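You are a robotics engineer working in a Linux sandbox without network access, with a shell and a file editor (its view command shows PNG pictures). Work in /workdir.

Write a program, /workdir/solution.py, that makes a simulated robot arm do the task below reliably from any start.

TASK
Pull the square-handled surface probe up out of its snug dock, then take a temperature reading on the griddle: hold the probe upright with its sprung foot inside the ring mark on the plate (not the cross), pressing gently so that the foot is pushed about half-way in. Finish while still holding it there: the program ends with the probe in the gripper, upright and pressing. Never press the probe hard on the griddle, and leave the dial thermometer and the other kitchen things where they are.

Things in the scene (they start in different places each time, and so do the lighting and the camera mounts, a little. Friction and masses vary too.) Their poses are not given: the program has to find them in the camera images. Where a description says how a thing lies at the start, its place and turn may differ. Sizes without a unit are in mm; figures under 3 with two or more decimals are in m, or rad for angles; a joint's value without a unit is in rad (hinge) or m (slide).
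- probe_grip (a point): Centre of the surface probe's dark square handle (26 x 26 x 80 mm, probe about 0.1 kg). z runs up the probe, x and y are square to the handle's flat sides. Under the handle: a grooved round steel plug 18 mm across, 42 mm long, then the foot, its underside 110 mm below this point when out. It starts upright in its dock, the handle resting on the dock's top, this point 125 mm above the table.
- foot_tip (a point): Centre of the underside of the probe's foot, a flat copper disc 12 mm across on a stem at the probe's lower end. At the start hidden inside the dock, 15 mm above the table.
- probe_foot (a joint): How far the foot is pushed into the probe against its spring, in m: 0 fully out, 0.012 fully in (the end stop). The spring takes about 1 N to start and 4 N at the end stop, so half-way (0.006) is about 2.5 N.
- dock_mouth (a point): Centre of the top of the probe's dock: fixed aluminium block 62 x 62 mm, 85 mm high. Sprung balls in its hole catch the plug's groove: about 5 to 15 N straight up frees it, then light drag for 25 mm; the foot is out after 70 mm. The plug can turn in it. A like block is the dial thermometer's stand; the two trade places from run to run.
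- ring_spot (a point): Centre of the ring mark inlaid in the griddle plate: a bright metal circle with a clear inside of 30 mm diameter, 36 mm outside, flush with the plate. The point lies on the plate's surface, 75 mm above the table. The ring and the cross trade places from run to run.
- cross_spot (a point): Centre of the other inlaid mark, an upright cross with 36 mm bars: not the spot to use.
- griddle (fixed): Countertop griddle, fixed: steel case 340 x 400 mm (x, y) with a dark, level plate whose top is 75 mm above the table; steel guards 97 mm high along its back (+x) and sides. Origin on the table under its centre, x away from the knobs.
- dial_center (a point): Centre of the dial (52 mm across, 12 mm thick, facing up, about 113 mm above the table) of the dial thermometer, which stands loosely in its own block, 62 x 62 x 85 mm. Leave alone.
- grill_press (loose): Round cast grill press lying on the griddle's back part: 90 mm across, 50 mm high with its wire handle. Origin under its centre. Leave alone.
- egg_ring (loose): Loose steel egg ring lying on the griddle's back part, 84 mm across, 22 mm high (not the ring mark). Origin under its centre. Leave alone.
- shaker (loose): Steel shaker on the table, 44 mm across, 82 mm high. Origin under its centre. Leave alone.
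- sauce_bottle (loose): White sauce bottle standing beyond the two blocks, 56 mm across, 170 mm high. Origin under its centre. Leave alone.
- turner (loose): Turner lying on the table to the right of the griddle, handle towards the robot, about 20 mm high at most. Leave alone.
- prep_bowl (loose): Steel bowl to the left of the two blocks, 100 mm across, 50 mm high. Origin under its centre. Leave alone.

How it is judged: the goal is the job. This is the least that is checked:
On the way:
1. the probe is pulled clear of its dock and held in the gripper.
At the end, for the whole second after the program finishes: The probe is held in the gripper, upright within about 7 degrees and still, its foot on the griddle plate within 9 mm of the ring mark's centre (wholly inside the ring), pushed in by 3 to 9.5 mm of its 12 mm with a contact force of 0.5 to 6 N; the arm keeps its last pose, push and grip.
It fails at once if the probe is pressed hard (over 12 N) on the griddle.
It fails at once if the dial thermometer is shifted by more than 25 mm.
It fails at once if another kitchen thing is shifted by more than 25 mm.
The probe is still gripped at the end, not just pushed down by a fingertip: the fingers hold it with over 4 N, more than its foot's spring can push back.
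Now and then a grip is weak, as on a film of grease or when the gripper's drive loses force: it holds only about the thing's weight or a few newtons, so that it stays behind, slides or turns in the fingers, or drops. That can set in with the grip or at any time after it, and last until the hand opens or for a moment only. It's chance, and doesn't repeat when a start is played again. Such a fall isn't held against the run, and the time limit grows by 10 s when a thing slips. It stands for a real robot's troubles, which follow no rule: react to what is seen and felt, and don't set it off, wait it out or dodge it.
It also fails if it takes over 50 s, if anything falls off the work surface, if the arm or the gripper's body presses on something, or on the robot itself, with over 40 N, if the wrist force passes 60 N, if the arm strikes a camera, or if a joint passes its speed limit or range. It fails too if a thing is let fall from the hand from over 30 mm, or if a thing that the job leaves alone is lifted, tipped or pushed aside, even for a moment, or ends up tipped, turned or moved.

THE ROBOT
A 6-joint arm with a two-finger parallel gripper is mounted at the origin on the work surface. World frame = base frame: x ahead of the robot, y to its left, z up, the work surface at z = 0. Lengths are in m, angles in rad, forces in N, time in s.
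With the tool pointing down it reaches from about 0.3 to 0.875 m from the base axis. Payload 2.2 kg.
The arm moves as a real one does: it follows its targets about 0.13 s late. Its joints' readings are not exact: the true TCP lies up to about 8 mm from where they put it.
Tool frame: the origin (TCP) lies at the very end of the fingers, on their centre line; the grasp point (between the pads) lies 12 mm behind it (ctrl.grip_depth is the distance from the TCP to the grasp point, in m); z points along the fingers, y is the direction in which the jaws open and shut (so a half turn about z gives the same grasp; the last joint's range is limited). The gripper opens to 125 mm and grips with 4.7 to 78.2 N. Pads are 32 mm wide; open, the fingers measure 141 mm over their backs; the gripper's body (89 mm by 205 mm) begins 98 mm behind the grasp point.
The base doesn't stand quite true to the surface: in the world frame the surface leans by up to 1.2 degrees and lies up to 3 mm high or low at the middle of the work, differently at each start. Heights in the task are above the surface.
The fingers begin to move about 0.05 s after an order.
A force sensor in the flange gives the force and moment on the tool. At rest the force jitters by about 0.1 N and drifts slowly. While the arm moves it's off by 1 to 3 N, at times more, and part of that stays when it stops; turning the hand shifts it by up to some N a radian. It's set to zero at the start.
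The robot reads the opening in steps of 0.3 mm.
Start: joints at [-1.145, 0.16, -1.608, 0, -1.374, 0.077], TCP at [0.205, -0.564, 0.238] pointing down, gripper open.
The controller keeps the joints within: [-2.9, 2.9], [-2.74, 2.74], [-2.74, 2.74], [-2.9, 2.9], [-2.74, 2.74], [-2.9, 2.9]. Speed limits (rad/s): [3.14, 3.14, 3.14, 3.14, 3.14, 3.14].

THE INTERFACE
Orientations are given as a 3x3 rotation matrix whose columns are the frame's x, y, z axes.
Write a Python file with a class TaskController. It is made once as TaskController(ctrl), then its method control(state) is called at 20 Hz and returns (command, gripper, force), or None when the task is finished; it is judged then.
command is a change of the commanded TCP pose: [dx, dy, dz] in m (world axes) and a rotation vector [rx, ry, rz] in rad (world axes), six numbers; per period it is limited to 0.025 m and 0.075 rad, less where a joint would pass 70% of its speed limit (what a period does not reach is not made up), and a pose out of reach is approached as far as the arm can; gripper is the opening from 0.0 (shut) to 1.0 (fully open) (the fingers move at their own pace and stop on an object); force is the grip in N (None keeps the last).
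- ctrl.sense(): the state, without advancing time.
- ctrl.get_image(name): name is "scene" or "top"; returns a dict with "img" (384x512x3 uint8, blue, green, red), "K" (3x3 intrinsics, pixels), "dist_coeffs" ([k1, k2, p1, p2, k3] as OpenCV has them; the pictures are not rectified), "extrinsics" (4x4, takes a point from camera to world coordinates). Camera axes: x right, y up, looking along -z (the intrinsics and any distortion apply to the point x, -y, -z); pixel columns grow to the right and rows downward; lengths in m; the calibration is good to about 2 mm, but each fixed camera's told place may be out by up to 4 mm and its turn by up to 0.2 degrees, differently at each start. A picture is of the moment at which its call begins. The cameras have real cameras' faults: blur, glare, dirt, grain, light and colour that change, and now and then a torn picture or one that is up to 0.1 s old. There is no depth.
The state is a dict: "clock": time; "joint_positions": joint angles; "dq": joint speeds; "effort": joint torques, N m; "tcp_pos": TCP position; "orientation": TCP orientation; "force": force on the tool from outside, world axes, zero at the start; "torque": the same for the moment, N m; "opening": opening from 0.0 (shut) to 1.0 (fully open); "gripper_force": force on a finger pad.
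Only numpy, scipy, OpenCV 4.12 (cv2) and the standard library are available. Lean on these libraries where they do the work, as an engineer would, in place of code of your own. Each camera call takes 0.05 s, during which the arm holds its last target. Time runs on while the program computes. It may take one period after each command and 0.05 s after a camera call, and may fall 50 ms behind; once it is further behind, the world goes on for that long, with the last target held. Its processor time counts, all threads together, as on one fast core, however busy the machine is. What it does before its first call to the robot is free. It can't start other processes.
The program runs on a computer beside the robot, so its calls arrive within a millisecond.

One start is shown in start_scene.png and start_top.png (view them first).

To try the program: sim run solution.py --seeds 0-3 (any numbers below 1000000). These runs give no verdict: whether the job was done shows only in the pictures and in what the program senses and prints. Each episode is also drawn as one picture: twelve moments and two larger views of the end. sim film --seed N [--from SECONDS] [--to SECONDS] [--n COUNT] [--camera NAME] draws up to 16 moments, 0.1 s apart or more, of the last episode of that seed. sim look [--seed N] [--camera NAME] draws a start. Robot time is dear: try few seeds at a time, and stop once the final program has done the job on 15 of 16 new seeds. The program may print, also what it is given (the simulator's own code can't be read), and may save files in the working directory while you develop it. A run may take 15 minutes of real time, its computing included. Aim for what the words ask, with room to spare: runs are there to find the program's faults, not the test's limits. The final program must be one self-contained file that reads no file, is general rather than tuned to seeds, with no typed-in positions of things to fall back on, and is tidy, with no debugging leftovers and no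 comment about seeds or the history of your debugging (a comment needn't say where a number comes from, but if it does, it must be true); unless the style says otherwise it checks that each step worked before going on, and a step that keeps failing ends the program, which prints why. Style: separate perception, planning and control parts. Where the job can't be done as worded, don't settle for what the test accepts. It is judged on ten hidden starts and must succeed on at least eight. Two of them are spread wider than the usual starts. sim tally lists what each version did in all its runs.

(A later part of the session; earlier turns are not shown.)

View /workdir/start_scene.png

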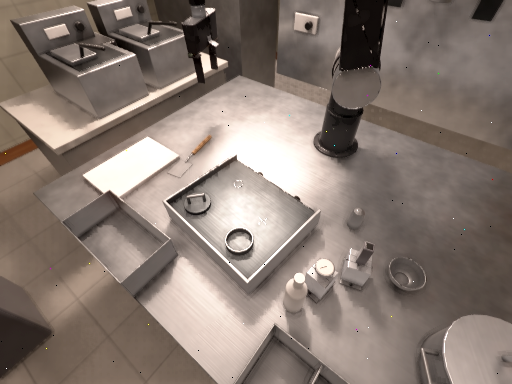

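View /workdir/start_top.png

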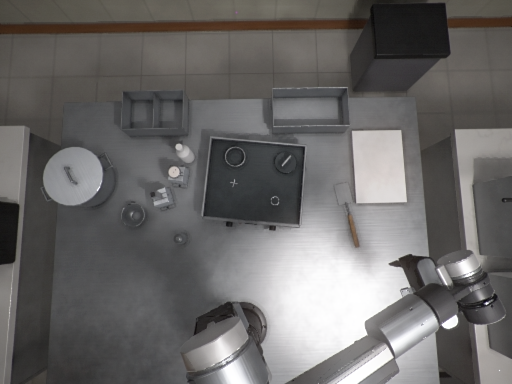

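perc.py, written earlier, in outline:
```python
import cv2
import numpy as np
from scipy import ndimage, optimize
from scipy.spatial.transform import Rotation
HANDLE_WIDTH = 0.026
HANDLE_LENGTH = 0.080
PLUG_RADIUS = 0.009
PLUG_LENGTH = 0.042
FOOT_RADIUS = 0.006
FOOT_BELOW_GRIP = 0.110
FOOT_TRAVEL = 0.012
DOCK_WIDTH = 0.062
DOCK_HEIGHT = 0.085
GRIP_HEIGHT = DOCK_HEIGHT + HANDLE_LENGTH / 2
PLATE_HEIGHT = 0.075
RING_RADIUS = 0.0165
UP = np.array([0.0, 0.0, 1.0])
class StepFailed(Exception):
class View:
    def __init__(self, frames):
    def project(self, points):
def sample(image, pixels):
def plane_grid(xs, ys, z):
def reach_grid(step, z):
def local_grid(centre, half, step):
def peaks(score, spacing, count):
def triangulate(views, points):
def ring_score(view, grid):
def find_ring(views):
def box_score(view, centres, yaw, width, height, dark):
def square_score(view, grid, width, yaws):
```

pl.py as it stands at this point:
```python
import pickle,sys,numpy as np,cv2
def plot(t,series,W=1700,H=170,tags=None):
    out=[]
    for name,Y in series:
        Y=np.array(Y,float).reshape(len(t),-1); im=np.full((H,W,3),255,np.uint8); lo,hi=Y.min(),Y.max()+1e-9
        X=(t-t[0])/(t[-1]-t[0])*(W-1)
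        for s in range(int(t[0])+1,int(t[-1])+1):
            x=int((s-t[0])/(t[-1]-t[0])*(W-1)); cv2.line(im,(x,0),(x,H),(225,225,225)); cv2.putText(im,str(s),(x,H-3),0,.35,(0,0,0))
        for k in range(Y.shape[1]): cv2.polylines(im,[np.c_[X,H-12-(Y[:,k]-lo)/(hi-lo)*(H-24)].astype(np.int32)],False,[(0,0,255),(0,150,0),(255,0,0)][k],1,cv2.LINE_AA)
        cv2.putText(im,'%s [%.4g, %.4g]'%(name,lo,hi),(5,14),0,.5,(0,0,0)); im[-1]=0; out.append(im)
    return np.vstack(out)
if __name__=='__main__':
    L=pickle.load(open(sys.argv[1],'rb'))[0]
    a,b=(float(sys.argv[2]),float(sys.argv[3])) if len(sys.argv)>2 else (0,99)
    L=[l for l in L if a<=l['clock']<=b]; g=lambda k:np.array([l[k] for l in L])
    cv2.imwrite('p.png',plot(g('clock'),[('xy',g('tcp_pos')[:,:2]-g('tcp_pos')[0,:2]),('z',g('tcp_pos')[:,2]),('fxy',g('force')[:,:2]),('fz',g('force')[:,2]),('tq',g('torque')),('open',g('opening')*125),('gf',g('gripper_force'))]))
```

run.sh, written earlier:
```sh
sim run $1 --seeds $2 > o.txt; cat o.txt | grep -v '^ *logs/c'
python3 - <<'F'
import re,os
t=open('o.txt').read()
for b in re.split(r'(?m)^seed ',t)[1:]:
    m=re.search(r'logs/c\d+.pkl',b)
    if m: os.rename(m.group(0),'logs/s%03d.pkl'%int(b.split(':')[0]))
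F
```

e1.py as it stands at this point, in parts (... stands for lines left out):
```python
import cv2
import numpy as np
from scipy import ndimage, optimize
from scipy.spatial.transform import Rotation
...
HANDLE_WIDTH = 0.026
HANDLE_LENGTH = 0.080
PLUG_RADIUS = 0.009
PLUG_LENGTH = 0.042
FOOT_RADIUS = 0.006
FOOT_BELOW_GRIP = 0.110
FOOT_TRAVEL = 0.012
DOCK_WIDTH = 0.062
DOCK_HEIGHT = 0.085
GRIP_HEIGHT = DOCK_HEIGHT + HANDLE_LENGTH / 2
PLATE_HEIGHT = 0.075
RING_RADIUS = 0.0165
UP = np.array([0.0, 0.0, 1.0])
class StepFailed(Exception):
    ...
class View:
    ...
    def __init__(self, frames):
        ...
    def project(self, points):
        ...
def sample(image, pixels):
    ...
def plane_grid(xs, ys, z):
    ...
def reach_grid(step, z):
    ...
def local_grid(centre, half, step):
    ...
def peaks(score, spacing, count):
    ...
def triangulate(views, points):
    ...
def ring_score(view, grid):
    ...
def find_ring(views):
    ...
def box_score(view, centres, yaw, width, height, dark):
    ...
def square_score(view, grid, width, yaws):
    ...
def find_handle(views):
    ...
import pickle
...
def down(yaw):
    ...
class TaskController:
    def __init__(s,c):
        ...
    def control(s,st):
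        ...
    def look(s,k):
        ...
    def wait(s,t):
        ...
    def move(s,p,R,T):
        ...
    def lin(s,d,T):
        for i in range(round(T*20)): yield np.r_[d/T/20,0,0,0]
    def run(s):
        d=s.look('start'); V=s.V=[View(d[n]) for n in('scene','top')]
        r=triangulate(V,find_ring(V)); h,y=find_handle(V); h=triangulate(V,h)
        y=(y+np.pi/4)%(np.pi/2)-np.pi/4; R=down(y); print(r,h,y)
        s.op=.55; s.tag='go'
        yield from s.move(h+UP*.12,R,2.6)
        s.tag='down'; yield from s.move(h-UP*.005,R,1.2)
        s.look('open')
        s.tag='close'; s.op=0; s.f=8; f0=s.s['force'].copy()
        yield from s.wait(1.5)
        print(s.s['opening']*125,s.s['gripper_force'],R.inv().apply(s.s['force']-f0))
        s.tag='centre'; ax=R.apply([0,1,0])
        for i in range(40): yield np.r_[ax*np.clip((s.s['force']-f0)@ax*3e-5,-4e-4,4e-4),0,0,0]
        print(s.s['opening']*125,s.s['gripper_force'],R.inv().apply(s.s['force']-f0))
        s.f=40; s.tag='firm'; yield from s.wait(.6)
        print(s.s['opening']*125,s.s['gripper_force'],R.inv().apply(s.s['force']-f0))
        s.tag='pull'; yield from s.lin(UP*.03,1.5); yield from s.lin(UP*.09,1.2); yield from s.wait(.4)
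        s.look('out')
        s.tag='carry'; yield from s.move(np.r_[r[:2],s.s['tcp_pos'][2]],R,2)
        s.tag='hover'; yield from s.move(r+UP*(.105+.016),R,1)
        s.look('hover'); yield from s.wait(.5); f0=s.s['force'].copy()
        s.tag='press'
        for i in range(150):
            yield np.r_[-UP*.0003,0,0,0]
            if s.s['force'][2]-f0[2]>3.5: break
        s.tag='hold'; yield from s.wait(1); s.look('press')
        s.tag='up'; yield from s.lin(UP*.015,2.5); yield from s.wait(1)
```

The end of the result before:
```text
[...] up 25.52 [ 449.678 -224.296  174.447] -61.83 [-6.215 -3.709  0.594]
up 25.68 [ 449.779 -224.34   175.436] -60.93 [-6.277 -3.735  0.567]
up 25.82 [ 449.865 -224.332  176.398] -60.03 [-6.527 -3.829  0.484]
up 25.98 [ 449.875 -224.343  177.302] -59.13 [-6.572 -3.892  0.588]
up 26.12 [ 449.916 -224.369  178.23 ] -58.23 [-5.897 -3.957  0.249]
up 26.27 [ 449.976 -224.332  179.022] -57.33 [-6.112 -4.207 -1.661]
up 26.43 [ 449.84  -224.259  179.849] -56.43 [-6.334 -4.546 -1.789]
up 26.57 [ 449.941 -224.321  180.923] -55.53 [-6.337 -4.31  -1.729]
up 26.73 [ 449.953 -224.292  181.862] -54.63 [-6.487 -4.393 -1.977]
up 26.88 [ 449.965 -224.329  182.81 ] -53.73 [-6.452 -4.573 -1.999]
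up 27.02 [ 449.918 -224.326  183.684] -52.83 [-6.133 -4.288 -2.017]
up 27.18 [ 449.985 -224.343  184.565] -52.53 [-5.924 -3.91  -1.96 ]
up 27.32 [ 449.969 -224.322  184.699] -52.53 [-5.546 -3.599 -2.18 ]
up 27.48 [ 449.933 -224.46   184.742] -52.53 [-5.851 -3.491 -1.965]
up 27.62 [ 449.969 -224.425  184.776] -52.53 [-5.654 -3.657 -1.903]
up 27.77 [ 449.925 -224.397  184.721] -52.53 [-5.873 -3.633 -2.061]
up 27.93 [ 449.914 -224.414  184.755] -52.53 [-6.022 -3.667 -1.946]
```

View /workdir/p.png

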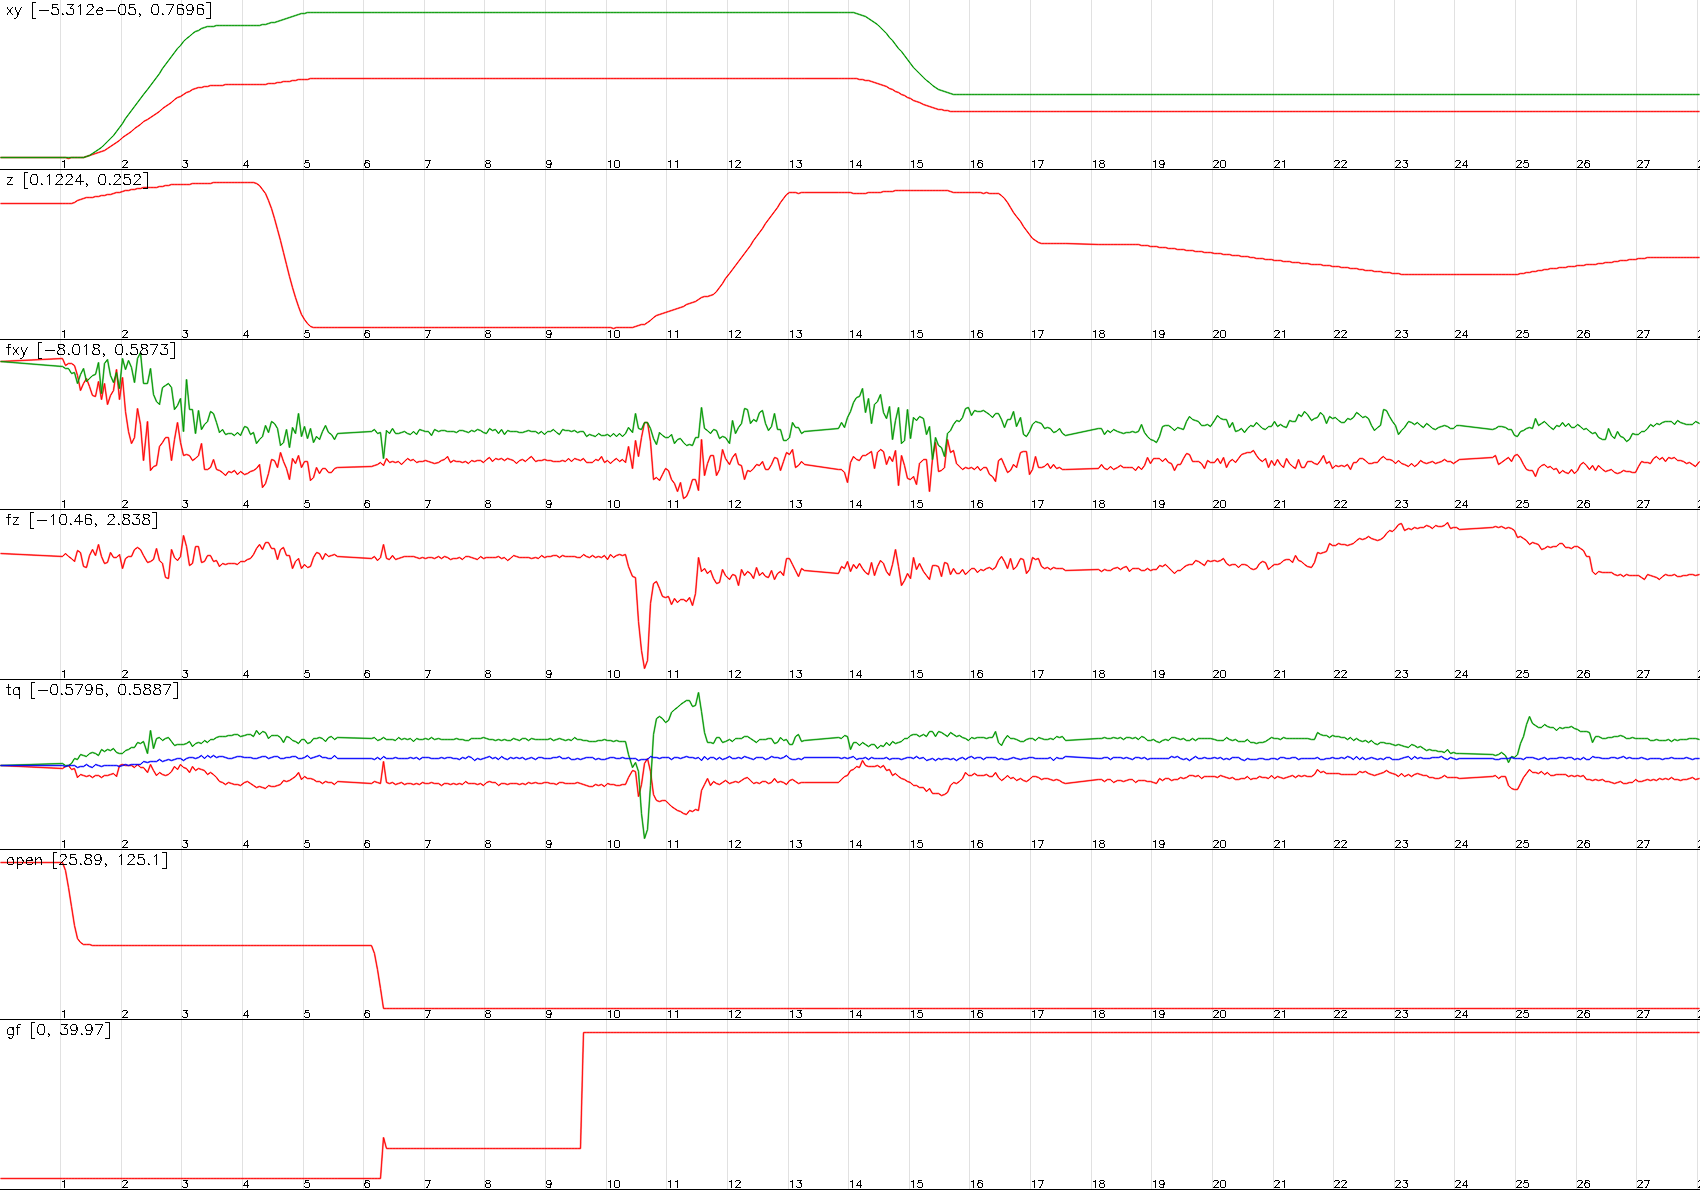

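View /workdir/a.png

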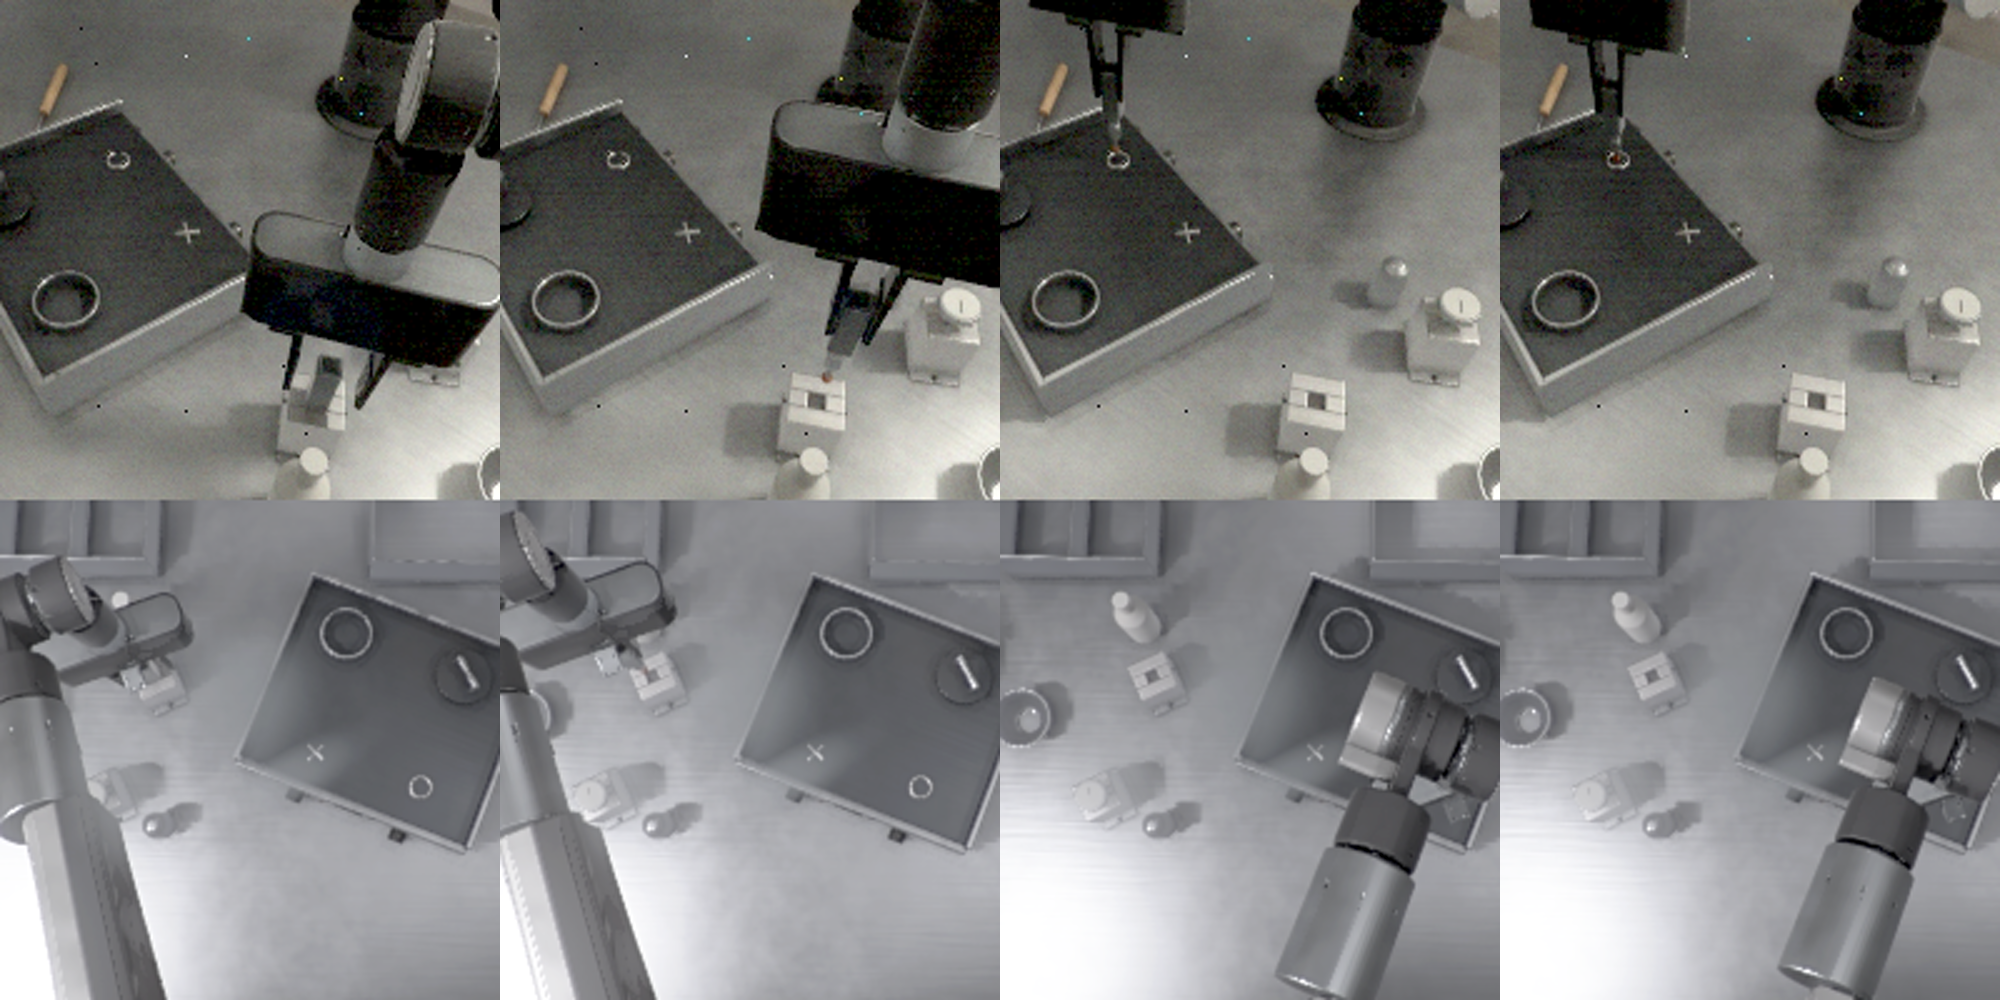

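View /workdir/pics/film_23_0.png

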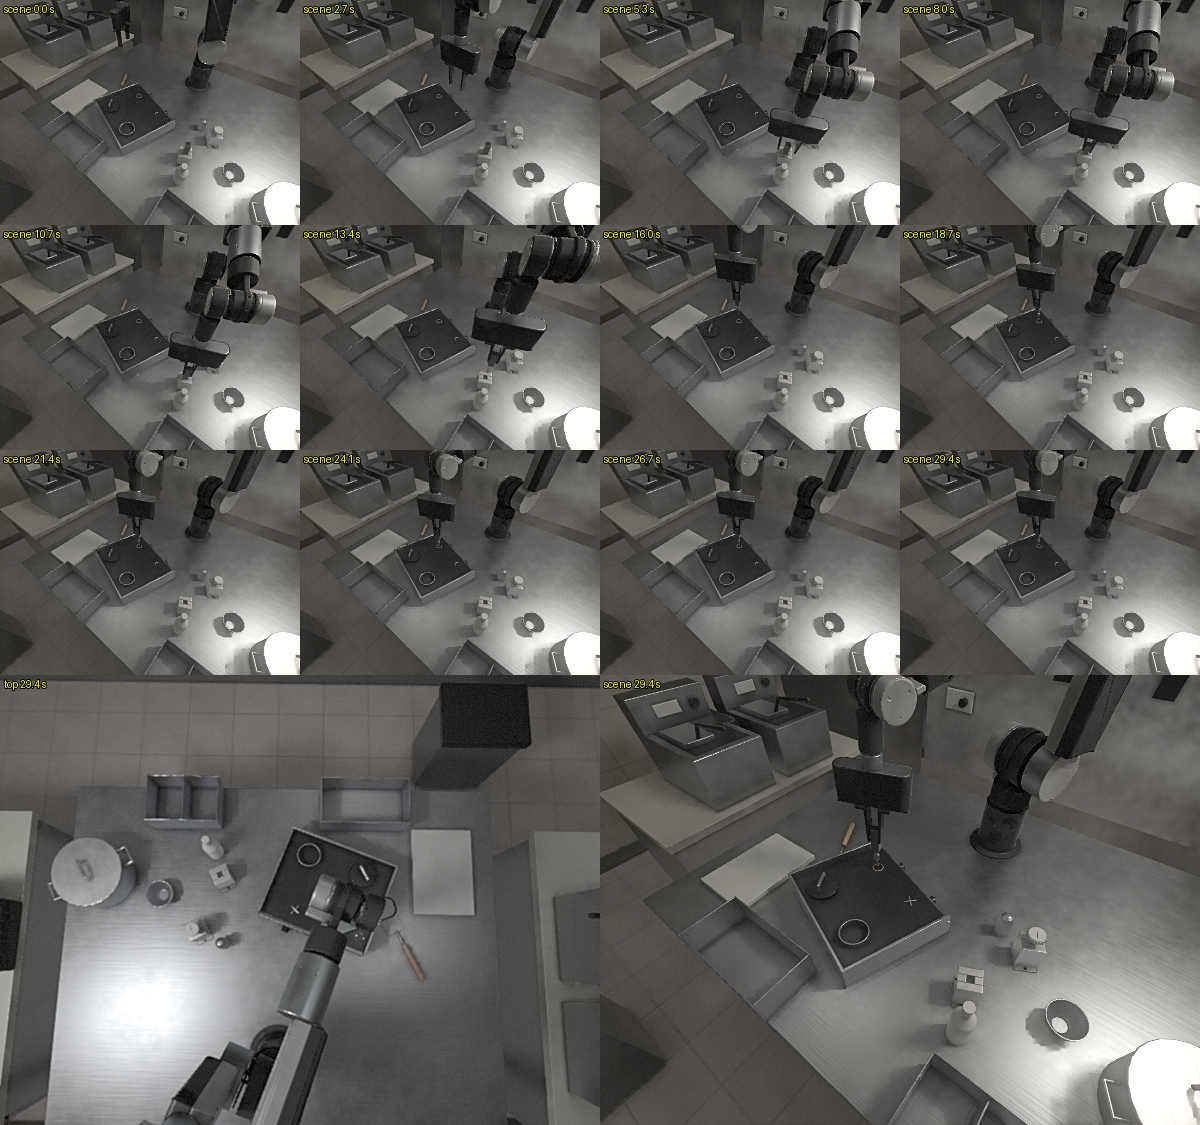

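```bash
cd /workdir; python3 - <<'E'
t=open('e1.py').read()
a=t.index("    def run(s):")
t=t[:a]+'''    def centre(s,R):
        s.tag='close'; s.op=0; s.f=8; f0=s.s['force'].copy(); p0=s.s['tcp_pos'].copy()
        yield from s.wait(.4)
        s.tag='centre'; ax=R.apply([0,1,0])
        for i in range(30):
            if i%4==0: print('   ',round(s.s['opening']*125,1),round(s.s['gripper_force'],1),R.inv().apply(s.s['force']-f0).round(1),(R.inv().apply(s.s['tcp_pos']-p0)*1e3).round(1))
            yield np.r_[ax*np.clip((s.s['force']-f0)@ax*4e-5,-5e-4,5e-4),0,0,0]
    def run(s):
        d=s.look('start'); V=s.V=[View(d[n]) for n in('scene','top')]
        rr=find_ring(V); r=triangulate(V,rr) if np.linalg.norm(rr[0]-rr[1])<.02 else rr[1]; h,y=find_handle(V); h=triangulate(V,h)
        y=(y+np.pi/2)%(np.pi/2)-np.pi/2; R=down(y); print(r,h,y)
        s.op=.55; s.tag='go'
        yield from s.move(h+UP*.11,R,4)
        s.tag='down'; yield from s.move(h-UP*.005,R,1.0)
        yield from s.centre(R)
        s.op=.55; yield from s.wait(.3); R=down(y+np.pi/2); s.tag='turn'
        yield from s.move(s.s['tcp_pos'].copy(),R,2.1)
        yield from s.centre(R); print('handeye',(s.s['tcp_pos']-h)*1e3)
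        s.f=40; s.tag='firm'; yield from s.wait(.2)
        s.tag='pull'; yield from s.lin(UP*.03,1.0); yield from s.lin(UP*.09,1.0); yield from s.wait(.4)
        s.look('out')
        e=V[0].origin-r; R=down(np.arctan2(e[1],e[0])-np.pi/2)
        s.tag='carry'; yield from s.move(np.r_[r[:2],s.s['tcp_pos'][2]],R,3.5)
        s.tag='hover'; yield from s.move(r+UP*(.105+.02),R,.8)
        s.look('hover'); yield from s.wait(.2); f0=s.s['force'].copy()
        s.tag='press'
        for i in range(100):
            yield np.r_[-UP*.0004,0,0,0]
            if s.s['force'][2]-f0[2]>5: break
        s.tag='hold'; yield from s.wait(.5); s.look('press')
'''
open('e1.py','w').write(t)
E
bash run.sh e1.py 1,2,8,9,11,17
cat > z.py <<'E'
from perc import *
import perc,glob,pickle,sys
from pl import plot
perc.DBG=False
T=[];P=[]
for f in sorted(glob.glob('logs/s*.pkl')):
    L,I=pickle.load(open(f,'rb')); row=[]
    for k,n in(('out','top'),('out','scene'),('hover','scene'),('press','scene')):
        v=View(I[k][n]); c=I[k]['st']['tcp_pos']-UP*.105
        p=np.round(v.project(c)).astype(int)-[20,40]
        im=v.colour[p[1]:p[1]+55,p[0]:p[0]+40]; im=cv2.resize(((im/im.max())**.7*255).astype(np.uint8),None,fx=7,fy=7,interpolation=cv2.INTER_CUBIC)
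        cv2.circle(im,tuple(((v.project(c)-p+.5)*7).astype(int)),2,(0,255,0),-1); row.append(im)
    T.append(np.vstack(row))
    L=[l for l in L if l['tag'] in('press','hold')]
    P.append(plot(np.array([-l['tcp_pos'][2]*1e3 for l in L]),[(f,[l['force'][2] for l in L])]))
cv2.imwrite('a.png',np.hstack(T));cv2.imwrite('p.png',np.vstack(P))
E
python3 z.py
```

View /workdir/a.png

View /workdir/p.png

```text
seed 1: ran (29.58 s, 0.48 s of it while the program computed)
  peaks (forces smoothed over 0.04 s; joint_speed as a share of its limit): {'wrist_N': 4.91, 'joint_speed': 0.44}
  printed:
    [ 0.461  -0.0352  0.0736] [0.6442 0.246  0.1199] -0.15707963267948966
    go 5.38 [-0.6946 -0.5857  0.2842] [1.2026 3.0028 0.6151]
    down 6.78 [0.1359 0.7839 0.4591] [1.7284 3.6538 0.3671]
        27.6 7.8 [ 0.1  2.3 -0.1] [0.1 1.5 0.3]
        27.6 7.8 [-0.   2.3 -0.7] [0.2 1.5 0.4]
        27.6 7.9 [-0.1  2.8 -2.1] [0.3 1.6 0.4]
        27.3 7.9 [ 0.4  3.2 -3.1] [0.2 2.  0.6]
        27.1 7.9 [ 0.7  3.5 -4.2] [0.2 2.4 0.8]
        27.1 7.9 [ 1.4  2.8 -3.2] [0.1 2.5 0.8]
        26.8 7.9 [ 1.2  2.6 -2.4] [0.  2.8 0.8]
        26.8 7.9 [ 1.1  2.1 -1.3] [-0.1  3.1  0.9]
    turn 11.48 [ 0.507  -1.1933  0.3827] [-2.0137  6.0559 -0.2319]
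        26.5 8.0 [ 0.  -2.  -1.2] [-0.1 -0.6  0.1]
        26.2 6.9 [-0.4 -1.8 -0.6] [-0.2 -0.9  0.5]
        26.2 6.8 [-0.4 -1.9  0.3] [-0.2 -0.9  0.4]
        26.2 6.8 [-0.2 -2.4 -0. ] [-0.2 -0.9  0.3]
        26.2 6.8 [ 0.1 -2.4 -0.3] [-0.3 -0.9  0.1]
        26.2 6.8 [ 0.2 -2.1 -0.1] [-0.5 -1.  -0.1]
        26.2 6.8 [-0.1 -1.6 -0.3] [-0.2 -1.2 -0.1]
        26.2 6.8 [-0.1 -1.1 -0.6] [-0.1 -1.5 -0.2]
    handeye [-2.1291 -2.7732 -4.8157]
    carry 20.38 [-0.3401 -0.1206 -0.8204] [ 1.0386  0.7982 -0.113 ]
    hover 21.58 [ 0.1701 -0.1572  0.2407] [0.8811 0.7989 0.3737]
seed 2: ran (29.38 s, 0.48 s of it while the program computed)
  peaks (forces smoothed over 0.04 s; joint_speed as a share of its limit): {'wrist_N': 9.08, 'joint_speed': 0.44}
  printed:
    [ 0.4188 -0.1493  0.0756] [0.4936 0.3284 0.1266] -0.7853981633974483
    go 5.38 [ 1.3819 -5.8775  9.1002] [-0.0561 -0.1075 -0.6815]
    down 6.78 [0.2437 0.4342 0.3736] [-0.164   0.0649 -0.5914]
        26.8 7.9 [-0.6  3.6 -3. ] [0.1 1.7 0.5]
        26.2 4.3 [-0.5  2.6 -0.5] [-0.1  2.4  1.2]
        26.2 4.3 [-0.5  2.8 -0.9] [-0.1  2.3  1.4]
        26.5 4.3 [-0.7  3.1  0.4] [-0.1  2.1  0.9]
        26.5 4.3 [-0.2  2.8  0.3] [-0.1  2.1  0.5]
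        26.5 4.3 [-0.2  2.8  0.1] [-0.1  2.4  0.4]
        26.2 4.3 [-0.5  2.3  0.1] [0.  2.6 0.4]
        26.2 4.3 [-0.3  1.5  0.6] [0.  2.7 0.3]
    turn 11.48 [-1.3628 -1.1541 -0.507 ] [-1.0408  1.2779 -0.0659]
        26.2 8.0 [-0.   0.7 -0.1] [0.1 0.3 0. ]
        26.2 8.0 [-0.2  0.8 -0.4] [ 0.1  0.3 -0. ]
        26.2 8.0 [-0.2  0.7 -0.4] [ 0.1  0.3 -0. ]
        26.2 8.0 [-0.2  0.8 -0.4] [ 0.1  0.3 -0. ]
        26.2 8.0 [-0.5  0.6 -0.5] [ 0.2  0.3 -0. ]
        26.2 8.0 [-0.4  0.7 -0.5] [ 0.2  0.3 -0. ]
        26.2 8.0 [-0.4  1.1 -0.3] [ 0.2  0.3 -0. ]
        26.2 7.9 [-0.2  0.3 -0.5] [ 0.2  0.4 -0. ]
    handeye [-1.979  -2.4163 -5.083 ]
    carry 20.38 [-0.3704  0.1071 -0.629 ] [-0.1843  0.674  -2.4215]
    hover 21.58 [ 0.2315 -0.4402  0.36  ] [-0.3072  0.2358 -1.3871]
seed 8: ran (29.07 s, 0.47 s of it while the program computed)
  peaks (forces smoothed over 0.04 s; joint_speed as a share of its limit): {'wrist_N': 8.63, 'joint_speed': 0.44}
  printed:
    [ 0.549 -0.205  0.075] [0.3805 0.3318 0.1235] -0.6283185307179586
    go 5.37 [ 1.4111 -5.3313  5.7274] [ 1.9456 -0.7067  0.1498]
    down 6.77 [0.2372 0.3373 0.3058] [ 2.522  -0.7514 -0.2298]
        27.3 7.9 [-0.1  2.  -1.7] [0.  1.4 0.5]
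        27.3 7.9 [ 0.   2.8 -2.6] [0.  1.4 0.5]
        27.3 7.9 [ 0.   3.  -4.5] [0.  1.4 0.5]
        27.3 7.9 [ 0.2  2.5 -3.8] [-0.   1.4  0.5]
        27.3 7.9 [ 0.7  2.1 -2.6] [-0.1  1.6  0.5]
        27.3 7.9 [ 0.7  2.  -1.7] [-0.2  1.9  0.6]
        27.1 7.8 [ 0.5  1.7 -0.4] [-0.3  2.1  0.6]
        27.1 7.8 [0.4 1.7 0. ] [-0.4  2.3  0.6]
    turn 11.47 [-0.2314 -1.4354 -0.3485] [ 5.7829  4.1137 -0.4898]
        26.2 8.0 [-0.6 -0.1 -0.2] [ 0.1 -0.2  0. ]
        26.2 8.0 [-0.6 -0.1 -0.5] [ 0.  -0.2  0. ]
        26.2 8.0 [-1.  -0.  -0.6] [ 0.1 -0.2  0. ]
        26.2 8.0 [-0.9 -0.1 -0.9] [ 0.1 -0.2  0. ]
        26.2 8.0 [-1.  -0.1 -1. ] [ 0.1 -0.2  0. ]
        26.2 8.0 [-1.1  0.  -0.9] [ 0.1 -0.2 -0. ]
        26.2 8.0 [-1.1 -0.  -1.1] [ 0.1 -0.2  0. ]
        26.2 8.0 [-1.   0.2 -0.7] [ 0.2 -0.2 -0. ]
    handeye [-1.7362 -1.84   -5.0874]
    carry 20.37 [-0.0008 -0.154  -0.3139] [ 1.2075  0.211  -1.1742]
    hover 21.57 [ 0.2483 -0.3304  0.3225] [ 1.7821 -0.4085 -1.3906]
seed 9: ran (28.52 s, 0.47 s of it while the program computed)
  peaks (forces smoothed over 0.04 s; joint_speed as a share of its limit): {'wrist_N': 8.86, 'joint_speed': 0.44}
  printed:
    [ 0.5238 -0.173   0.0768] [0.5467 0.2532 0.1255] -1.413716694115407
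    go 5.37 [-0.7718 -0.5677  0.2098] [-0.5867 -0.9729 -0.196 ]
    down 6.77 [0.1857 0.3946 0.3477] [-0.1795 -0.5247 -0.3268]
        27.3 7.9 [ 0.1  2.6 -1.6] [0.2 0.9 0.3]
        27.1 5.1 [0.4 3.4 0.1] [0.4 1.8 1.1]
        27.3 5.1 [-0.2  3.2 -0.4] [0.4 1.7 1.3]
        27.1 5.1 [-0.3  2.8  0.5] [0.3 1.8 1. ]
        27.1 5.1 [0.1 2.9 0.7] [0.2 1.9 0.5]
        26.8 5.1 [0.  3.1 0.7] [0.2 2.4 0.4]
        26.8 5.1 [-0.   3.1  0.9] [0.2 2.8 0.4]
        26.5 5.1 [-0.1  3.   1.2] [0.2 3.2 0.4]
    turn 11.47 [-2.0336 -0.316  -0.6768] [-1.3686  1.9043 -0.1279]
        26.5 7.9 [-0.8  1.6  0.3] [-0.1  0.7  0. ]
        26.5 7.9 [-0.9  1.7  0.6] [-0.2  0.7  0.1]
        26.5 7.9 [-0.8  1.5  0.6] [-0.1  0.7  0.1]
        26.5 7.9 [-0.8  1.4  0.6] [-0.2  0.7  0.1]
        26.5 7.9 [-1.   2.  -0.3] [-0.1  0.7  0.1]
        26.5 7.9 [-1.2  1.7 -0.4] [0.1 0.9 0.1]
        26.5 7.9 [-0.8  1.1  0. ] [0.3 1.1 0.1]
        26.5 7.9 [-0.7  1.   1. ] [0.3 1.3 0.1]
    handeye [-3.2828 -1.8242 -5.2168]
    carry 20.37 [-0.2316  0.0096 -0.6132] [-0.4845  1.0581 -2.1358]
    hover 21.57 [ 0.1916 -0.2206  0.2881] [-0.4383  0.9702 -1.9722]
seed 11: ran (28.81 s, 0.41 s of it while the program computed)
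  peaks (forces smoothed over 0.04 s; joint_speed as a share of its limit): {'wrist_N': 9.57, 'joint_speed': 0.44}
  printed:
    [ 0.4205 -0.1072  0.0746] [0.5982 0.1355 0.1222] -1.3089969389957472
    go 5.31 [ 1.2727 -5.379   5.7046] [-0.2142 -0.4645  0.3121]
    down 6.71 [0.3478 0.2668 0.3921] [-0.017  -0.0508  0.0873]
        25.9 8.0 [-0.3  0.4 -0.2] [-0.   0.1  0.2]
        25.9 8.0 [-0.4  0.2 -0.5] [0.  0.1 0.2]
        25.9 8.0 [-0.4  0.1 -1.4] [0.  0.1 0.2]
        25.9 8.0 [-0.2 -0.1 -1.8] [0.  0.1 0.2]
        25.9 8.0 [ 0.1 -0.1 -1.9] [-0.   0.1  0.2]
        25.9 8.0 [-0.3 -0.1 -2.8] [0.  0.1 0.2]
        25.9 8.0 [-0.2 -0.2 -3.3] [0.1 0.1 0.2]
        25.9 8.0 [-0.1  0.1 -3.7] [-0.   0.   0.2]
    turn 11.41 [0.7502 0.0498 1.073 ] [1.7532 0.2311 0.2353]
        25.9 8.0 [ 0.  -0.2 -0.2] [ 0.2  0.1 -0.2]
        25.9 8.0 [ 0.1 -0.2  0. ] [ 0.2  0.1 -0.2]
        25.9 8.0 [-0.1 -0.2 -0.2] [ 0.2  0.1 -0.2]
        25.9 8.0 [-0.2 -0.1 -0.3] [ 0.2  0.1 -0.2]
        25.9 8.0 [-0.3  0.1 -0. ] [ 0.3  0.1 -0.2]
        25.9 8.0 [-0.3  0.1 -0.2] [ 0.3  0.1 -0.2]
        25.9 8.0 [-0.3 -0.1 -0.4] [ 0.3  0.1 -0.2]
        25.9 8.0 [-0.1 -0.1 -0.1] [ 0.3  0.1 -0.2]
    handeye [-0.0797  0.1292 -5.0726]
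    carry 20.31 [-0.3348  0.053  -0.6998] [ 0.9037 -0.5678 -1.039 ]
    hover 21.51 [ 0.0782 -0.4733  0.3055] [ 0.3765 -0.0671  0.0696]
seed 17: ran (29.52 s, 0.42 s of it while the program computed)
  peaks (forces smoothed over 0.04 s; joint_speed as a share of its limit): {'wrist_N': 3.67, 'joint_speed': 0.44}
  printed:
    [ 0.3559 -0.2847  0.072 ] [0.4865 0.302  0.1232] -1.2566370614359172
    go 5.33 [ 1.2154 -5.4131  5.7254] [-0.113  -0.1912 -0.0521]
    down 6.72 [0.2526 0.2894 0.3756] [ 0.1489 -0.0234  0.6591]
        27.1 7.8 [ 0.3 -0.1  0.5] [0.  0.1 0.2]
        27.1 7.8 [ 0.1 -0.3  0.6] [-0.   0.1  0.2]
        27.1 7.8 [ 0.3 -0.3  0.6] [0.  0.1 0.2]
        27.1 7.8 [ 0.4  0.1 -0.5] [-0.   0.1  0.2]
        27.1 7.8 [ 0.2  0.  -1.2] [0.  0.1 0.3]
        27.1 7.8 [ 0.3  0.2 -1.3] [0.  0.1 0.2]
        27.1 7.8 [ 0.4  0.4 -1.7] [0.  0.1 0.3]
        27.1 7.8 [ 0.4 -0.1 -2.3] [0.  0.1 0.3]
    turn 11.43 [-0.1873  0.1362 -0.022 ] [-0.8882 -1.8227  0.0917]
        26.2 7.9 [-0.4  2.9  0.1] [ 0.3  1.2 -0.5]
        26.2 6.9 [-0.2  2.9 -0.7] [ 0.6  1.6 -0.7]
        26.2 6.9 [-0.3  3.  -0.2] [ 0.9  1.6 -0.8]
        26.2 6.9 [-0.6  2.8 -0.4] [ 1.   1.6 -1. ]
        26.2 6.9 [-0.6  2.5 -0.3] [ 1.2  1.6 -1.1]
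        26.2 6.9 [-0.5  2.   0.1] [ 1.3  1.8 -1.2]
        26.2 6.9 [-0.3  1.9  0.1] [ 1.5  1.9 -1.3]
        25.9 6.9 [-0.6  1.6 -0.2] [ 1.6  2.2 -1.4]
    handeye [ 1.2484 -1.9232 -4.5736]
    carry 20.32 [-0.1802 -0.0081 -0.4386] [-0.8691  0.1808 -0.228 ]
    hover 21.52 [ 0.1041 -0.3424  0.2915] [ 0.0135 -0.3756  0.7727]
seed 1 drawn, picture: /workdir/pics/film_29_1.png
seed 2 drawn, picture: /workdir/pics/film_29_2.png
seed 8 drawn, picture: /workdir/pics/film_29_8.png
seed 9 drawn, picture: /workdir/pics/film_29_9.png
seed 11 drawn, picture: /workdir/pics/film_29_11.png
seed 17 drawn, picture: /workdir/pics/film_29_17.png
6 run
```

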